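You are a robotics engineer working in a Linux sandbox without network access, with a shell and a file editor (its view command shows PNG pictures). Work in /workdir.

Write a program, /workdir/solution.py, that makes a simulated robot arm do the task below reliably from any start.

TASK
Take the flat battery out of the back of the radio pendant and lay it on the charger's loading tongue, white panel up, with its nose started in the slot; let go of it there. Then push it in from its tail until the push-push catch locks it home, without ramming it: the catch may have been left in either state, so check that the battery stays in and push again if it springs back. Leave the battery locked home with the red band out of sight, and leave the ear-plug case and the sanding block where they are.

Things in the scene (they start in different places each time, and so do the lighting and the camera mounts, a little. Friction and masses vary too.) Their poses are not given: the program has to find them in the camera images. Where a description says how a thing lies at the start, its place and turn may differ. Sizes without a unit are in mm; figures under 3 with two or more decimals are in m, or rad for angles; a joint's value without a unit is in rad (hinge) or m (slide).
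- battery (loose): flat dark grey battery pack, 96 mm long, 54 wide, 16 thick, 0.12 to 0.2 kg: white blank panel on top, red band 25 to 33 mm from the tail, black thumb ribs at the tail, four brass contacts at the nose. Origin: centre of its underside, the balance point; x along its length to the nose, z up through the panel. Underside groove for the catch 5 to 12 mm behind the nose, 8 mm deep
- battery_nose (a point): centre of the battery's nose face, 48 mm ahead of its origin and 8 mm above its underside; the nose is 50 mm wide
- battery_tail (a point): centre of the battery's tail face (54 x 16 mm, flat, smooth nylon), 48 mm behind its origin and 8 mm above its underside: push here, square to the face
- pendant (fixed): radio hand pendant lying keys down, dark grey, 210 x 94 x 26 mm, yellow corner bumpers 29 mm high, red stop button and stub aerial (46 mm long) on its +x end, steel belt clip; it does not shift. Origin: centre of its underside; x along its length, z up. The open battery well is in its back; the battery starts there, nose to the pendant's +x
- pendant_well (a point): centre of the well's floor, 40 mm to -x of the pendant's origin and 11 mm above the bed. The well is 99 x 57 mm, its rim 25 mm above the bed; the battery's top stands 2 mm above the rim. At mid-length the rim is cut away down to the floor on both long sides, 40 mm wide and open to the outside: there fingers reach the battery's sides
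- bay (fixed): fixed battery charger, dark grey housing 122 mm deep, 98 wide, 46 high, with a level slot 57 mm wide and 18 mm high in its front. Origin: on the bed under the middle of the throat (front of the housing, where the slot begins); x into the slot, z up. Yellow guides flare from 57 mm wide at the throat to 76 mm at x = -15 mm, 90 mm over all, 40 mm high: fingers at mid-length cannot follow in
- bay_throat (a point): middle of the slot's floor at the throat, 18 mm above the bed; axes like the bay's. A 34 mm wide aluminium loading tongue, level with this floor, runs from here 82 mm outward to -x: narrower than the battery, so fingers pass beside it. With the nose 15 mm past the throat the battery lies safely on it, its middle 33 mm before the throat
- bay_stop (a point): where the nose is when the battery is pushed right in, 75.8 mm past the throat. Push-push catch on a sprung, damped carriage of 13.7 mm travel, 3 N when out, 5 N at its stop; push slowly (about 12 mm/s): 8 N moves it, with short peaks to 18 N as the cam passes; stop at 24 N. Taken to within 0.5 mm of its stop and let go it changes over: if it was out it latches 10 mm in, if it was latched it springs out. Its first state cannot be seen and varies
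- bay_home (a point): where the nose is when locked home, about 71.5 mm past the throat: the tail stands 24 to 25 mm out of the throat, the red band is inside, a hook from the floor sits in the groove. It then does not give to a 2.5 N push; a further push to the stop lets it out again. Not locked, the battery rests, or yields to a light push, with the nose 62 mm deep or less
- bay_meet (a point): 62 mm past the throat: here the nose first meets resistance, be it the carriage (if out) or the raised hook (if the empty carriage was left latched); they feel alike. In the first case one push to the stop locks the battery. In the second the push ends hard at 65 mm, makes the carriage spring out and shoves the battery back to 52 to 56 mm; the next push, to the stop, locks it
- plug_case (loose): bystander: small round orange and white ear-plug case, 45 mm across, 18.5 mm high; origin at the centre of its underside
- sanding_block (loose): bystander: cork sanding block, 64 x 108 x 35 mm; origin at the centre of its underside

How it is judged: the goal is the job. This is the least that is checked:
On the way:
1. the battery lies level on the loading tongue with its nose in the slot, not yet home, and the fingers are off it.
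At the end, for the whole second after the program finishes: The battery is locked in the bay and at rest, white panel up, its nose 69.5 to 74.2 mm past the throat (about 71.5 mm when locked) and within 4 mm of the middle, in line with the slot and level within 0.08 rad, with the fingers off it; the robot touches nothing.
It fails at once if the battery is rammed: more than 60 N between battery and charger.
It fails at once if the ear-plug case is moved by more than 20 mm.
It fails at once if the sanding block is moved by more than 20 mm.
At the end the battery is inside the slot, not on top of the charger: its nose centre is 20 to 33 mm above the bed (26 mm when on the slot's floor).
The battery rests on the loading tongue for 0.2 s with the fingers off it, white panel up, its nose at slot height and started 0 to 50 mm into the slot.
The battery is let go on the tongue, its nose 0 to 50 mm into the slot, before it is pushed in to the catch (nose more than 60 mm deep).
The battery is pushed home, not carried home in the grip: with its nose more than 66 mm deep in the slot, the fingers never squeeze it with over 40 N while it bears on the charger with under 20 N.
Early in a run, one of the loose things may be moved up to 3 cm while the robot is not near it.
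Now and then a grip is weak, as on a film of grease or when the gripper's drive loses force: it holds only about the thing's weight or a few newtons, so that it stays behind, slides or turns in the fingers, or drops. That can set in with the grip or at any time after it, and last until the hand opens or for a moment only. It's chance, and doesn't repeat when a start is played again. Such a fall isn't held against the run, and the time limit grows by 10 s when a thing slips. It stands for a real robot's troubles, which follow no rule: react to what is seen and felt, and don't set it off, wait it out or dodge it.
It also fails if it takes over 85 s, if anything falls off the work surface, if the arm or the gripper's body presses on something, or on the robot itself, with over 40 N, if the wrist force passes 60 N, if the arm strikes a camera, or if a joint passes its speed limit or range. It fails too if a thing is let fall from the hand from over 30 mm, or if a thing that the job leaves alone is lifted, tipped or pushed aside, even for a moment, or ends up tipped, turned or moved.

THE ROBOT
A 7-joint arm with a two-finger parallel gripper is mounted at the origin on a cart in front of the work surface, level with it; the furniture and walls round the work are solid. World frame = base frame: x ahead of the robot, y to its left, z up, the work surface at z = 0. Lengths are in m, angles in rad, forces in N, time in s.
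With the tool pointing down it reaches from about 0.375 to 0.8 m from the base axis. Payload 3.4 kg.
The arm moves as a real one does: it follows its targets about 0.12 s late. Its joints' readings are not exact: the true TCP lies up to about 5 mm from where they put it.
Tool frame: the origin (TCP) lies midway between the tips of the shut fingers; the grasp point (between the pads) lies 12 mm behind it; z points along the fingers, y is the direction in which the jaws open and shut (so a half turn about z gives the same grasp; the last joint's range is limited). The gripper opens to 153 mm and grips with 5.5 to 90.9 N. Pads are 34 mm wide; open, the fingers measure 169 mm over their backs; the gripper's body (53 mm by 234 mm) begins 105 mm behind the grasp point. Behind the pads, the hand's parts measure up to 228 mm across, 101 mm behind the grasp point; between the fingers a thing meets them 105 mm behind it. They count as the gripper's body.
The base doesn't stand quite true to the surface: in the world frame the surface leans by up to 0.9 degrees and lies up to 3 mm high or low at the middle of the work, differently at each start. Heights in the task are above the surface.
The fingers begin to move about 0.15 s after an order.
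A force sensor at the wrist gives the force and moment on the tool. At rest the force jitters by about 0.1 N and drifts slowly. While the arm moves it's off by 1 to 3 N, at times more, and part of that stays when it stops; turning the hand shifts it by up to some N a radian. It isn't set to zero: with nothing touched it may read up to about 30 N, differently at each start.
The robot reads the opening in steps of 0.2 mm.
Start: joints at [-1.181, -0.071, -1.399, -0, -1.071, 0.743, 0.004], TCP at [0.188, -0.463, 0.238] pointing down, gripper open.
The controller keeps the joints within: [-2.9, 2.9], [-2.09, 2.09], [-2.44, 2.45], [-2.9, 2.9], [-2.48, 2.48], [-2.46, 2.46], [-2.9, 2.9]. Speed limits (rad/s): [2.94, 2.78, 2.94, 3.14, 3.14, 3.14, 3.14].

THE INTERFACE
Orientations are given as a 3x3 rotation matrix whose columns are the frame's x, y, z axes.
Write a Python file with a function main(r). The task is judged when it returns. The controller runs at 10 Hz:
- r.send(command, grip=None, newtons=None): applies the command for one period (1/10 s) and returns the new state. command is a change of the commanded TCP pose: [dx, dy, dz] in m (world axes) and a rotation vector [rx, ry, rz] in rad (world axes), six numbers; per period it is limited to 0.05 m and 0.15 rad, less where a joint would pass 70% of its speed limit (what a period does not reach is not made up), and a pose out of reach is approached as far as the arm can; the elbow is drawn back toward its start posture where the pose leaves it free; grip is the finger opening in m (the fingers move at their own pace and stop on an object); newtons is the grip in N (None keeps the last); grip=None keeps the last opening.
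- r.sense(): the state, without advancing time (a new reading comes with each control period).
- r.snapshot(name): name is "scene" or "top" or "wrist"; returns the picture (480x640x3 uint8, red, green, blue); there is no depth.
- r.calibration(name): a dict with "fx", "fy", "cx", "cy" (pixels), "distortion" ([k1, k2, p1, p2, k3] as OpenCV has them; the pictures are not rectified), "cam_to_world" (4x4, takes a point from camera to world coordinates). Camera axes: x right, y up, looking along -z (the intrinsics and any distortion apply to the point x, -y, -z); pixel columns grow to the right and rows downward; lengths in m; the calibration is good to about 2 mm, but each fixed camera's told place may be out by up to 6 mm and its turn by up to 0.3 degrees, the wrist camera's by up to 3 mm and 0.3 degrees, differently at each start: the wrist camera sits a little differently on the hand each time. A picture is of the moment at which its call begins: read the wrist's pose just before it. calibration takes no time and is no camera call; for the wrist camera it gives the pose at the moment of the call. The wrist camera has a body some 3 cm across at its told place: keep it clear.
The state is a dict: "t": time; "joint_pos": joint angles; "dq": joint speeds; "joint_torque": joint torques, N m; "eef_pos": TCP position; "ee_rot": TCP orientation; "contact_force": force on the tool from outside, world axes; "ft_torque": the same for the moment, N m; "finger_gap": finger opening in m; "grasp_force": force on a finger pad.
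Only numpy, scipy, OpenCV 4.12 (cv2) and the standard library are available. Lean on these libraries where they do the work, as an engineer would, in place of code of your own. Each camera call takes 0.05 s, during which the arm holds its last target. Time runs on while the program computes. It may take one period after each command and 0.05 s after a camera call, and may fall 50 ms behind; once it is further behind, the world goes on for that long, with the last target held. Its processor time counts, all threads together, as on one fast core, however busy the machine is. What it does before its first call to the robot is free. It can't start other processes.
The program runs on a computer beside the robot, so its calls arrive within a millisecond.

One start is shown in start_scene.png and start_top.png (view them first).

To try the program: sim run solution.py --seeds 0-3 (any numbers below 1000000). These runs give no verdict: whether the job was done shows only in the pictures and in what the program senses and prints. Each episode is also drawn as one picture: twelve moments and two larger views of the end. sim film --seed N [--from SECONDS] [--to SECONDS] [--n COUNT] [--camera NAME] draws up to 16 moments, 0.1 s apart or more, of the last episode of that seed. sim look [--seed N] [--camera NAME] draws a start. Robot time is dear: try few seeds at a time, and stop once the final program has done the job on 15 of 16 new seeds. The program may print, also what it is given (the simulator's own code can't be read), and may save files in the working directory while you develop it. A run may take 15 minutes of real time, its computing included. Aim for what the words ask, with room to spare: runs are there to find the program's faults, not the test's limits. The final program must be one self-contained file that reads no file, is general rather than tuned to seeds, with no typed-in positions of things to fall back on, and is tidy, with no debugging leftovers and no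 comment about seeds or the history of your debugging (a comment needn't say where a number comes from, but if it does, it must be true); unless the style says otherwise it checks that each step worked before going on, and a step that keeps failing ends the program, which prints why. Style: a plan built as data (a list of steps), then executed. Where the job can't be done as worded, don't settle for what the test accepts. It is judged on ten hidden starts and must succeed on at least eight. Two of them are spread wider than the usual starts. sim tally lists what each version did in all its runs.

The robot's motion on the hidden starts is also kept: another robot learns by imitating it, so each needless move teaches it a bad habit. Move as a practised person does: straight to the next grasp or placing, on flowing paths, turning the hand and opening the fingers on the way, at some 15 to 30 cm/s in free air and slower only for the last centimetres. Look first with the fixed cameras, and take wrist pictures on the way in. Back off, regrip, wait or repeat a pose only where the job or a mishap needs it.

View /workdir/start_scene.png

View /workdir/start_top.png

```bash
cd /workdir; ls -la; sim --help; sim run --help; sim look --help; sim film --help; nproc; python3 -c "import matplotlib; print('mpl')"
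```

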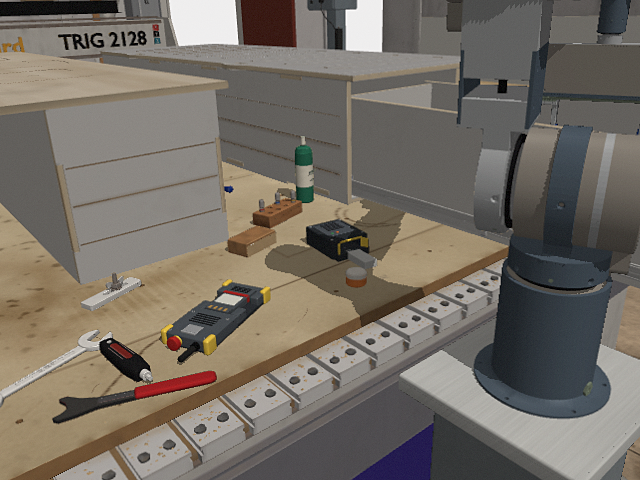

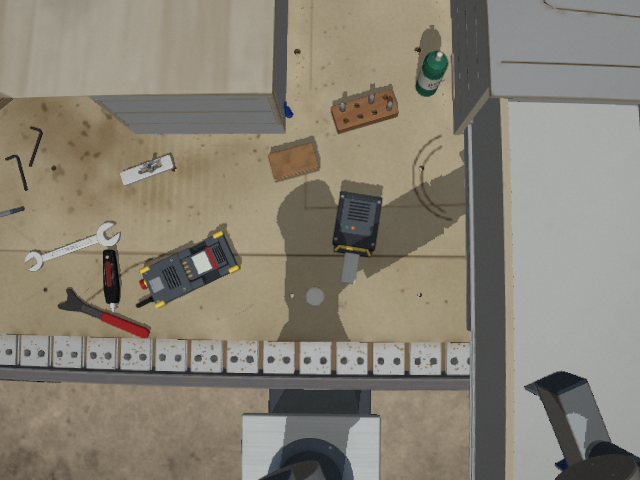

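```text
total 888
drwxr-xr-x  3 agent agent   4096 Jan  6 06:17 .
drwxr-xr-x 23 root  root    4096 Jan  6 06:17 ..
drwxr-xr-x  2 agent agent   4096 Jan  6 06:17 pics
-rw-r--r--  1 agent agent 485080 Jan  1  1970 start_scene.png
-rw-r--r--  1 agent agent 409364 Jan  1  1970 start_top.png
usage: sim [-h] {run,look,film,tally} ...

positional arguments:
  {run,look,film,tally}

options:
  -h, --help            show this help message and exit
usage: sim run [-h] [--seeds SEEDS] [--film] program

positional arguments:
  program

options:
  -h, --help     show this help message and exit
  --seeds SEEDS
  --film
usage: sim look [-h] [--seed SEED] [--camera CAMERA]

options:
  -h, --help       show this help message and exit
  --seed SEED
  --camera CAMERA
usage: sim film [-h] [--seed SEED] [--from START] [--to STOP] [--n N]
                [--camera CAMERA]

options:
  -h, --help       show this help message and exit
  --seed SEED
  --from START
  --to STOP
  --n N
  --camera CAMERA
4
Traceback (most recent call last):
  File "<string>", line 1, in <module>
    import matplotlib; print('mpl')
    ^^^^^^^^^^^^^^^^^
ModuleNotFoundError: No module named 'matplotlib'
```

```bash
cd /workdir; mkdir -p d; cat > probe.py <<'E'
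import numpy as np, cv2, pickle, time
def main(r):
    s=r.sense()
    o={'s':s}
    for n in ('top','scene','wrist'):
        o[n]=(r.calibration(n), r.snapshot(n))
    k=int(abs(o['top'][0]['cam_to_world'][0][3])*1e7) 
    pickle.dump(o,open('d/start_%d.pkl'%k,'wb'))
    np.set_printoptions(precision=4,suppress=True)
    print(k,s)
    for n in ('top','scene','wrist'): print(n,o[n][0])
E
sim run probe.py --seeds 0-0; sim look --seed 1 --camera top; ls pics d; sim tally
```

```text
seed 0: ran (1.45 s)
  peaks (forces smoothed over 0.04 s; joint_speed as a share of its limit): {'wrist_N': 0.03, 'joint_speed': 0.0}
  printed:
    4477485 {'t': 0.0, 'joint_pos': array([-1.1813, -0.0705, -1.3995,  0.0001, -1.0712,  0.7428,  0.0037]), 'dq': array([-0.0007, -0.0003, -0.0007, -0.0002,  0.0005,  0.002 ,  0.0002]), 'joint_torque': array([ -0.1846, -36.9445,  41.2853,  -1.8421,   3.3092,  -0.0059,
             0.0157]), 'eef_pos': array([ 0.188 , -0.4628,  0.2378]), 'ee_rot': array([[-0.3763,  0.9265, -0.0005],
           [ 0.9265,  0.3763,  0.0014],
           [ 0.0014,  0.0001, -1.    ]]), 'contact_force': array([  7.0877,  13.9004, -23.3009]), 'ft_torque': array([ 0.4934, -0.4717, -0.1349]), 'grasp_force': 0.0, 'finger_gap': 0.15288000000000002}
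    top {'fx': 581.422330893416, 'fy': 581.422330893416, 'cx': 326.0403918179103, 'cy': 234.77763879031326, 'distortion': array([-0.1227,  0.    ,  0.    ,  0.    ,  0.    ]), 'cam_to_world': array([[ 0.0027,  0.9961, -0.0885,  0.4477],
           [-1.    ,  0.0021, -0.0068, -0.0415],
           [-0.0066,  0.0885,  0.9961,  1.3619],
           [ 0.    ,  0.    ,  0.    ,  1.    ]])}
    scene {'fx': 561.3706904703876, 'fy': 561.3706904703876, 'cx': 320.23402812735515, 'cy': 234.7588682996602, 'distortion': array([-0.0121,  0.    ,  0.    ,  0.    ,  0.    ]), 'cam_to_world': array([[-0.6622,  0.2654, -0.7007, -0.3483],
           [-0.7486, -0.2739,  0.6038,  0.6916],
           [-0.0317,  0.9244,  0.3801,  0.5228],
           [ 0.    ,  0.    ,  0.    ,  1.    ]])}
    wrist {'fx': 342.8992690457868, 'fy': 342.8992690457868, 'cx': 313.47488027622467, 'cy': 236.9485715563214, 'distortion': array([-0.0589,  0.    ,  0.    ,  0.    ,  0.    ]), 'cam_to_world': array([[-0.9265,  0.3661,  0.0868,  0.2225],
           [-0.3762, -0.9015, -0.214 , -0.5292],
           [-0.    , -0.2309,  0.973 ,  0.4445],
           [ 0.    ,  0.    ,  0.    ,  1.    ]])}
1 run
picture: /workdir/pics/look_1.png
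d:
start_4477485.pkl

pics:
look_1.png
version 1, probe.py: 1 runs, on seeds 0; peak wrist force 0 N, highest fall 0 mm, largest shift of a thing to be left alone 0 mm
The program as it stands hasn't run.
```

```bash
cd /workdir; for s in 2 3 4 5 6 7 8 9 10 11 12; do sim look --seed $s --camera top; done; ls pics; python3 -c "
import cv2,numpy as np
print(cv2.imread('pics/look_1.png').shape)
im=[cv2.imread('pics/look_%d.png'%i) for i in range(1,13)]
cv2.imwrite('m.png',np.vstack([np.hstack([x[60:380,20:560] for x in im[i:i+3]]) for i in range(0,12,3)]))
"
```

View /workdir/m.png

```text
picture: /workdir/pics/look_2.png
picture: /workdir/pics/look_3.png
picture: /workdir/pics/look_4.png
picture: /workdir/pics/look_5.png
picture: /workdir/pics/look_6.png
picture: /workdir/pics/look_7.png
picture: /workdir/pics/look_8.png
picture: /workdir/pics/look_9.png
picture: /workdir/pics/look_10.png
picture: /workdir/pics/look_11.png
picture: /workdir/pics/look_12.png
look_1.png
look_10.png
look_11.png
look_12.png
look_2.png
look_3.png
look_4.png
look_5.png
look_6.png
look_7.png
look_8.png
look_9.png
(480, 640, 3)
```

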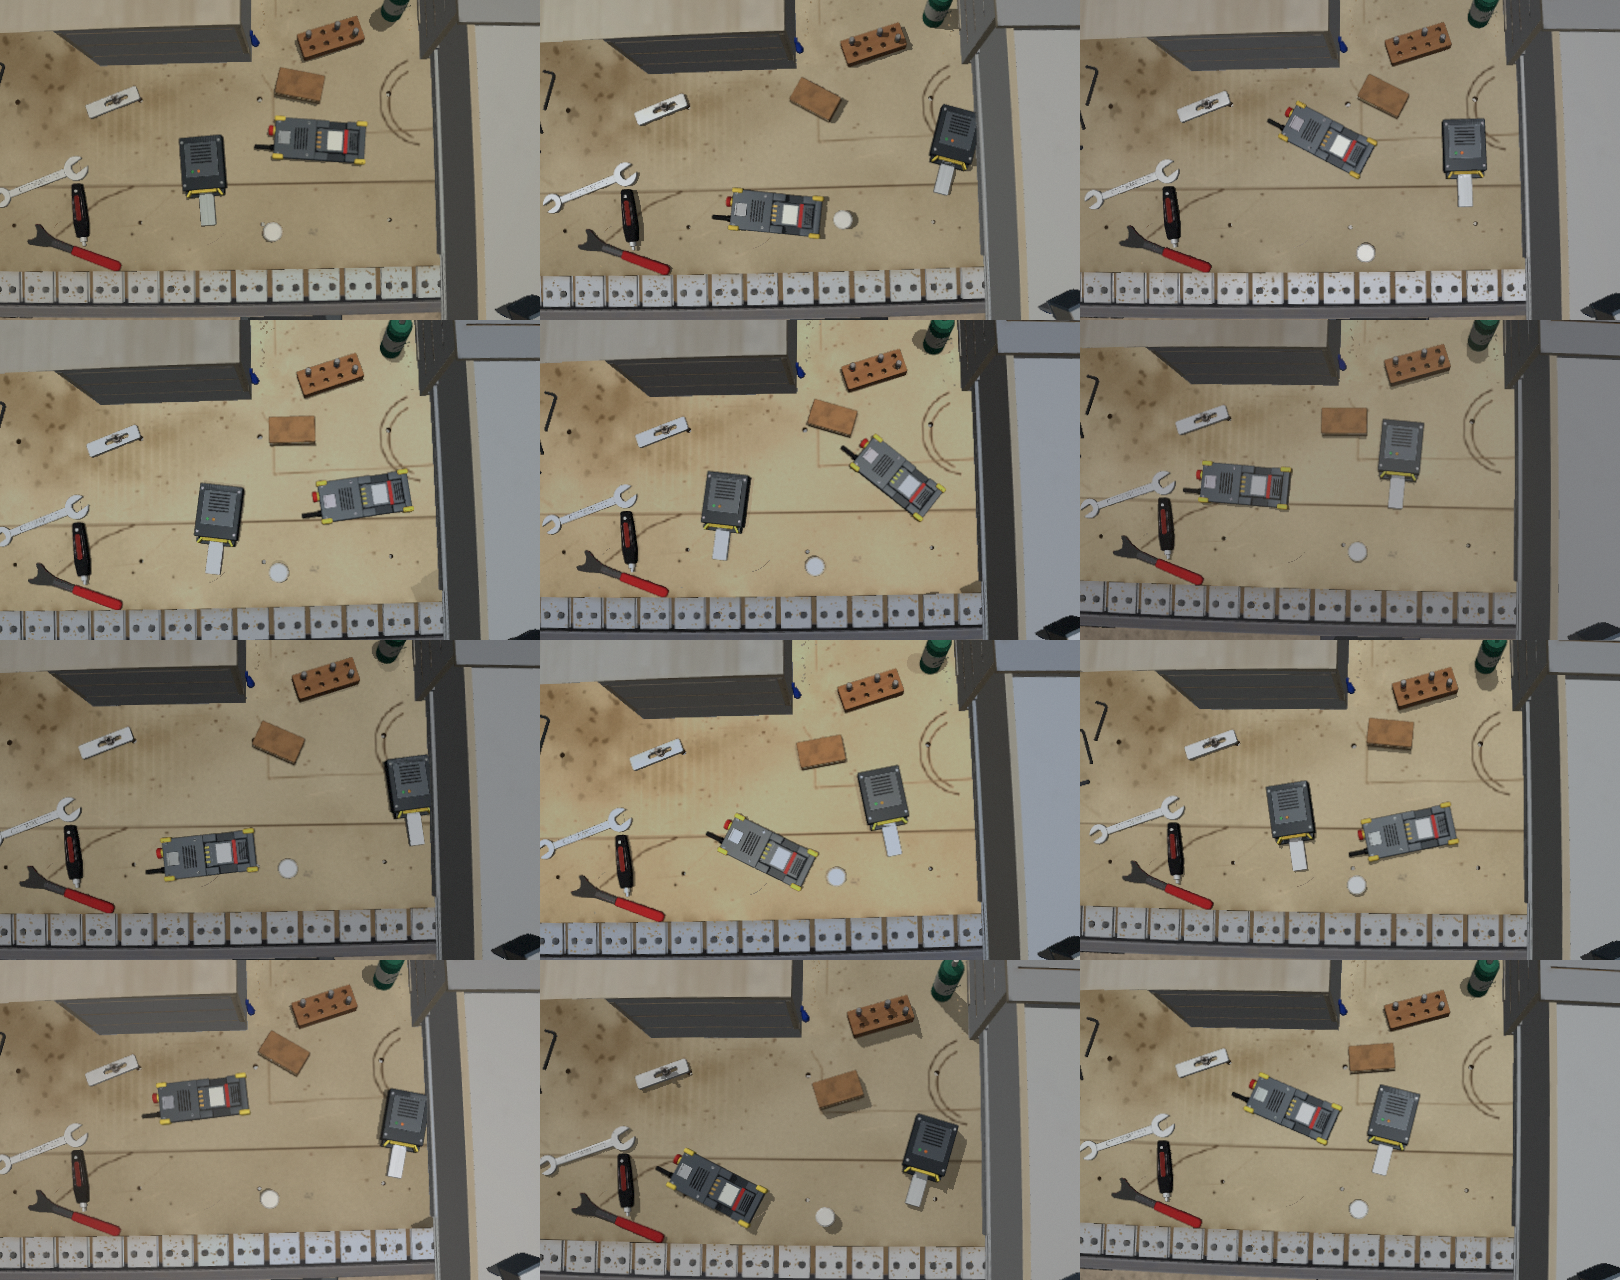

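```bash
cd /workdir; cp pics/look_7.png t7.png; for s in 2 7 10; do sim look --seed $s --camera scene; done; sim look --seed 3 --camera wrist; python3 -c "
import cv2,numpy as np
im=[cv2.imread('pics/look_%d.png'%i) for i in (2,7,10,3)]
cv2.imwrite('m.png',cv2.resize(np.vstack([np.hstack(im[:2]),np.hstack(im[2:])]),None,fx=1.4,fy=1.4,interpolation=cv2.INTER_CUBIC))
cv2.imwrite('m2.png',cv2.resize(cv2.imread('t7.png')[100:400,140:640],None,fx=3,fy=3,interpolation=cv2.INTER_CUBIC))
"
```

View /workdir/m.png

View /workdir/m2.png

```text
picture: /workdir/pics/look_13.png
picture: /workdir/pics/look_14.png
picture: /workdir/pics/look_15.png
picture: /workdir/pics/look_16.png
```

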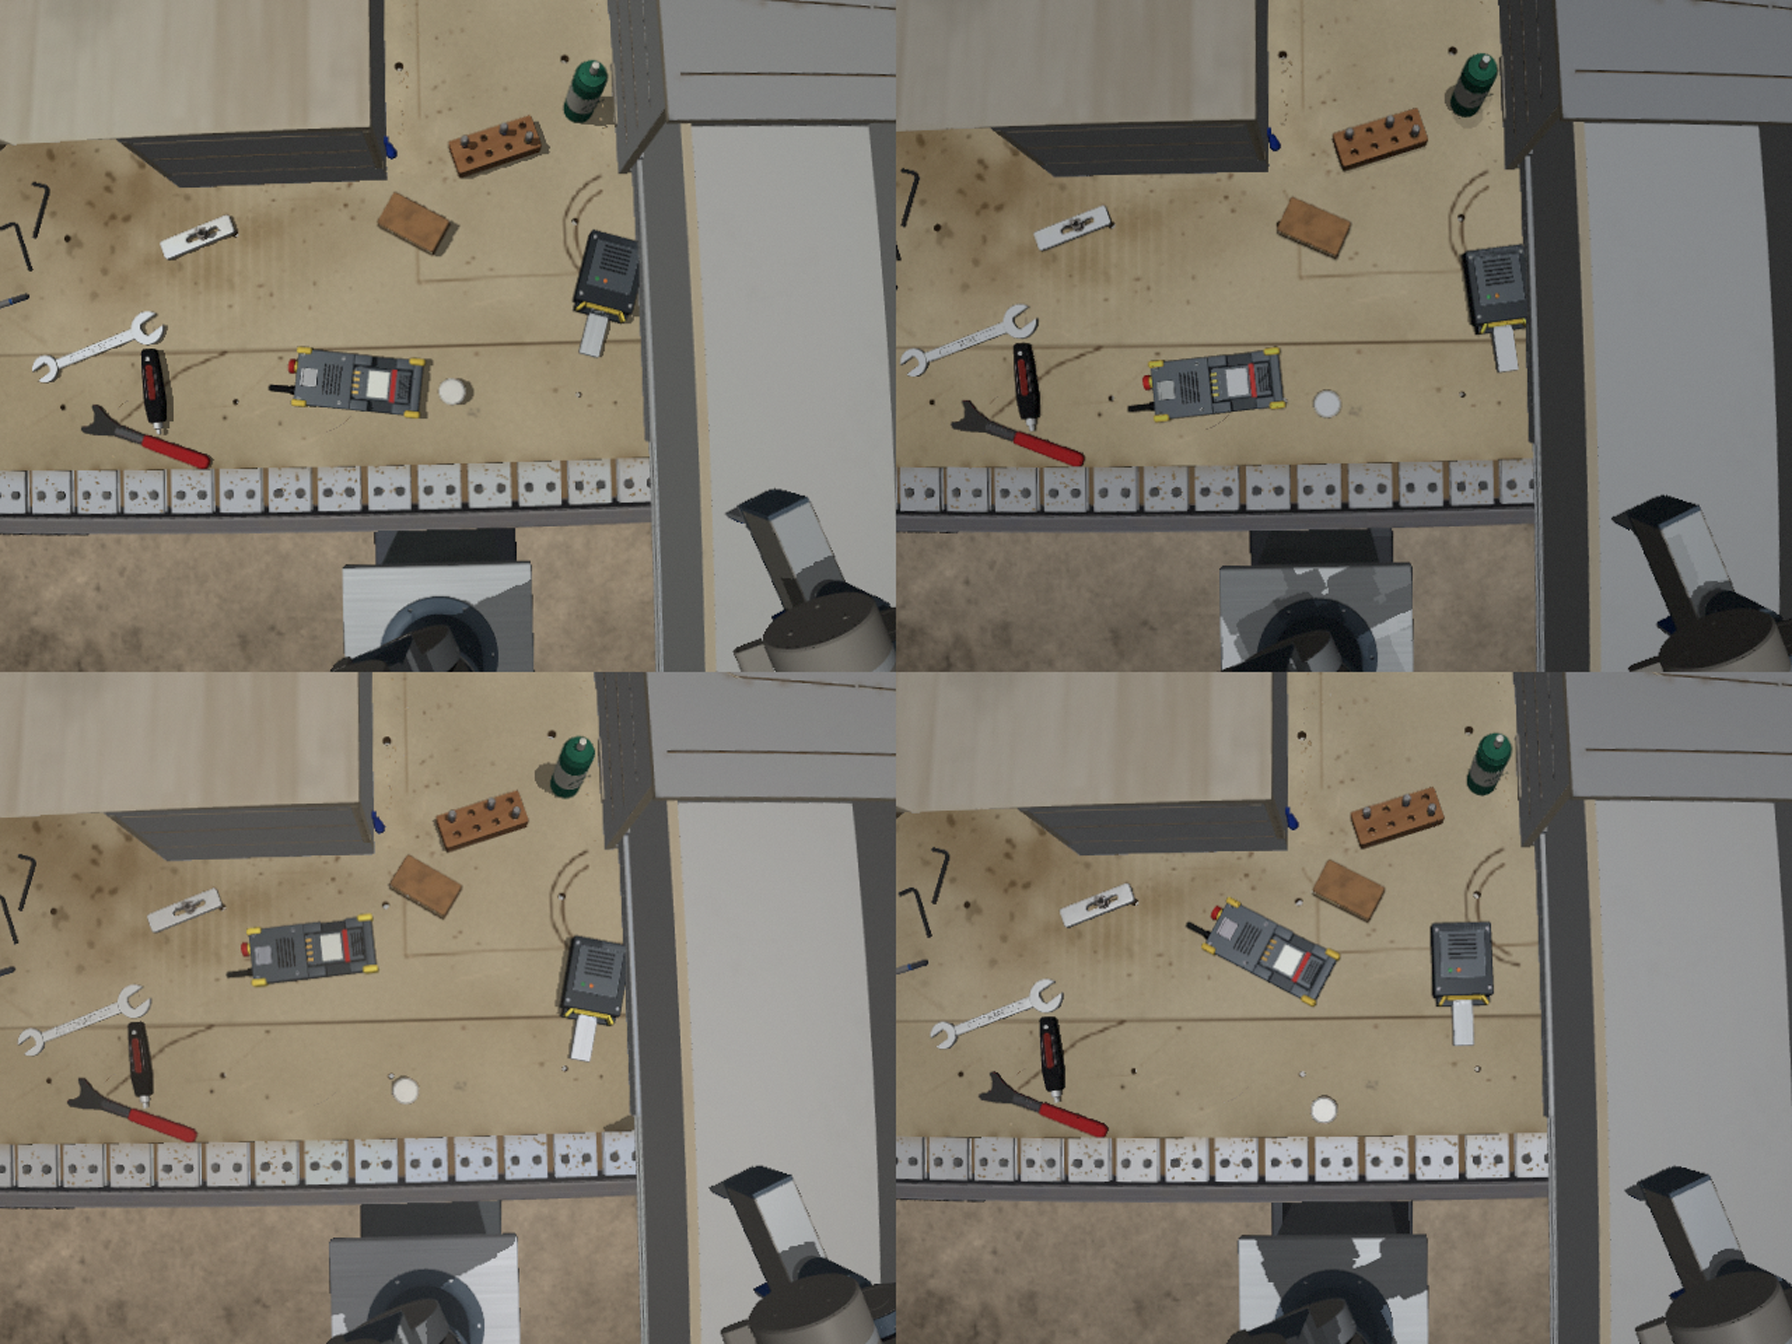

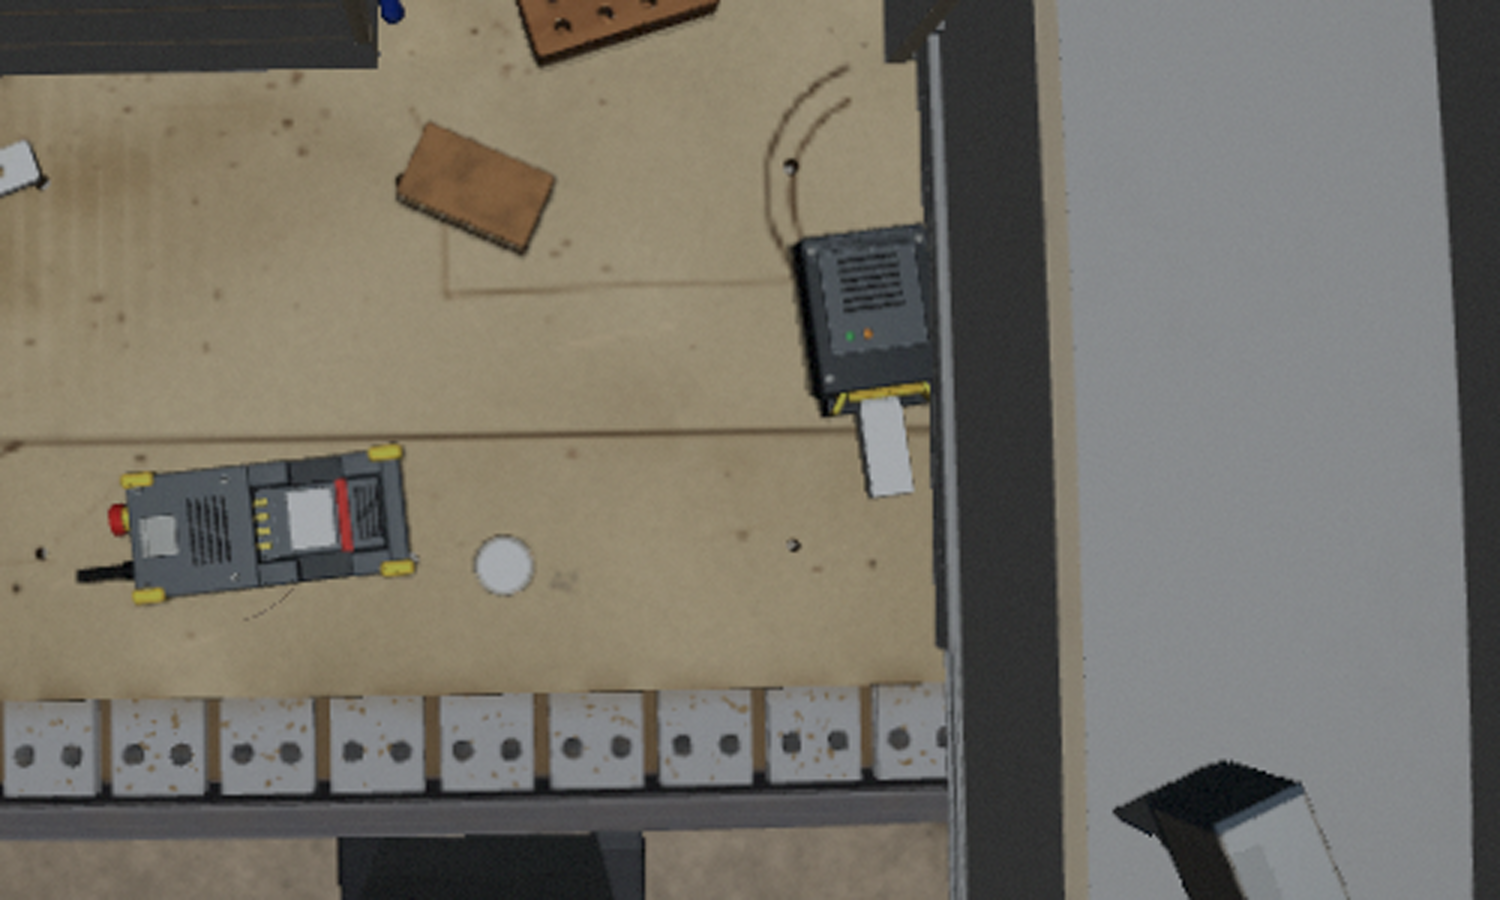

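```bash
cd /workdir; python3 -c "
import cv2,numpy as np
im=[cv2.imread('pics/look_%d.png'%i) for i in (13,14,15,16)]
cv2.imwrite('m.png',cv2.resize(np.vstack([np.hstack(im[:2]),np.hstack(im[2:])]),None,fx=1.4,fy=1.4,interpolation=cv2.INTER_CUBIC))
"
```

View /workdir/m.png

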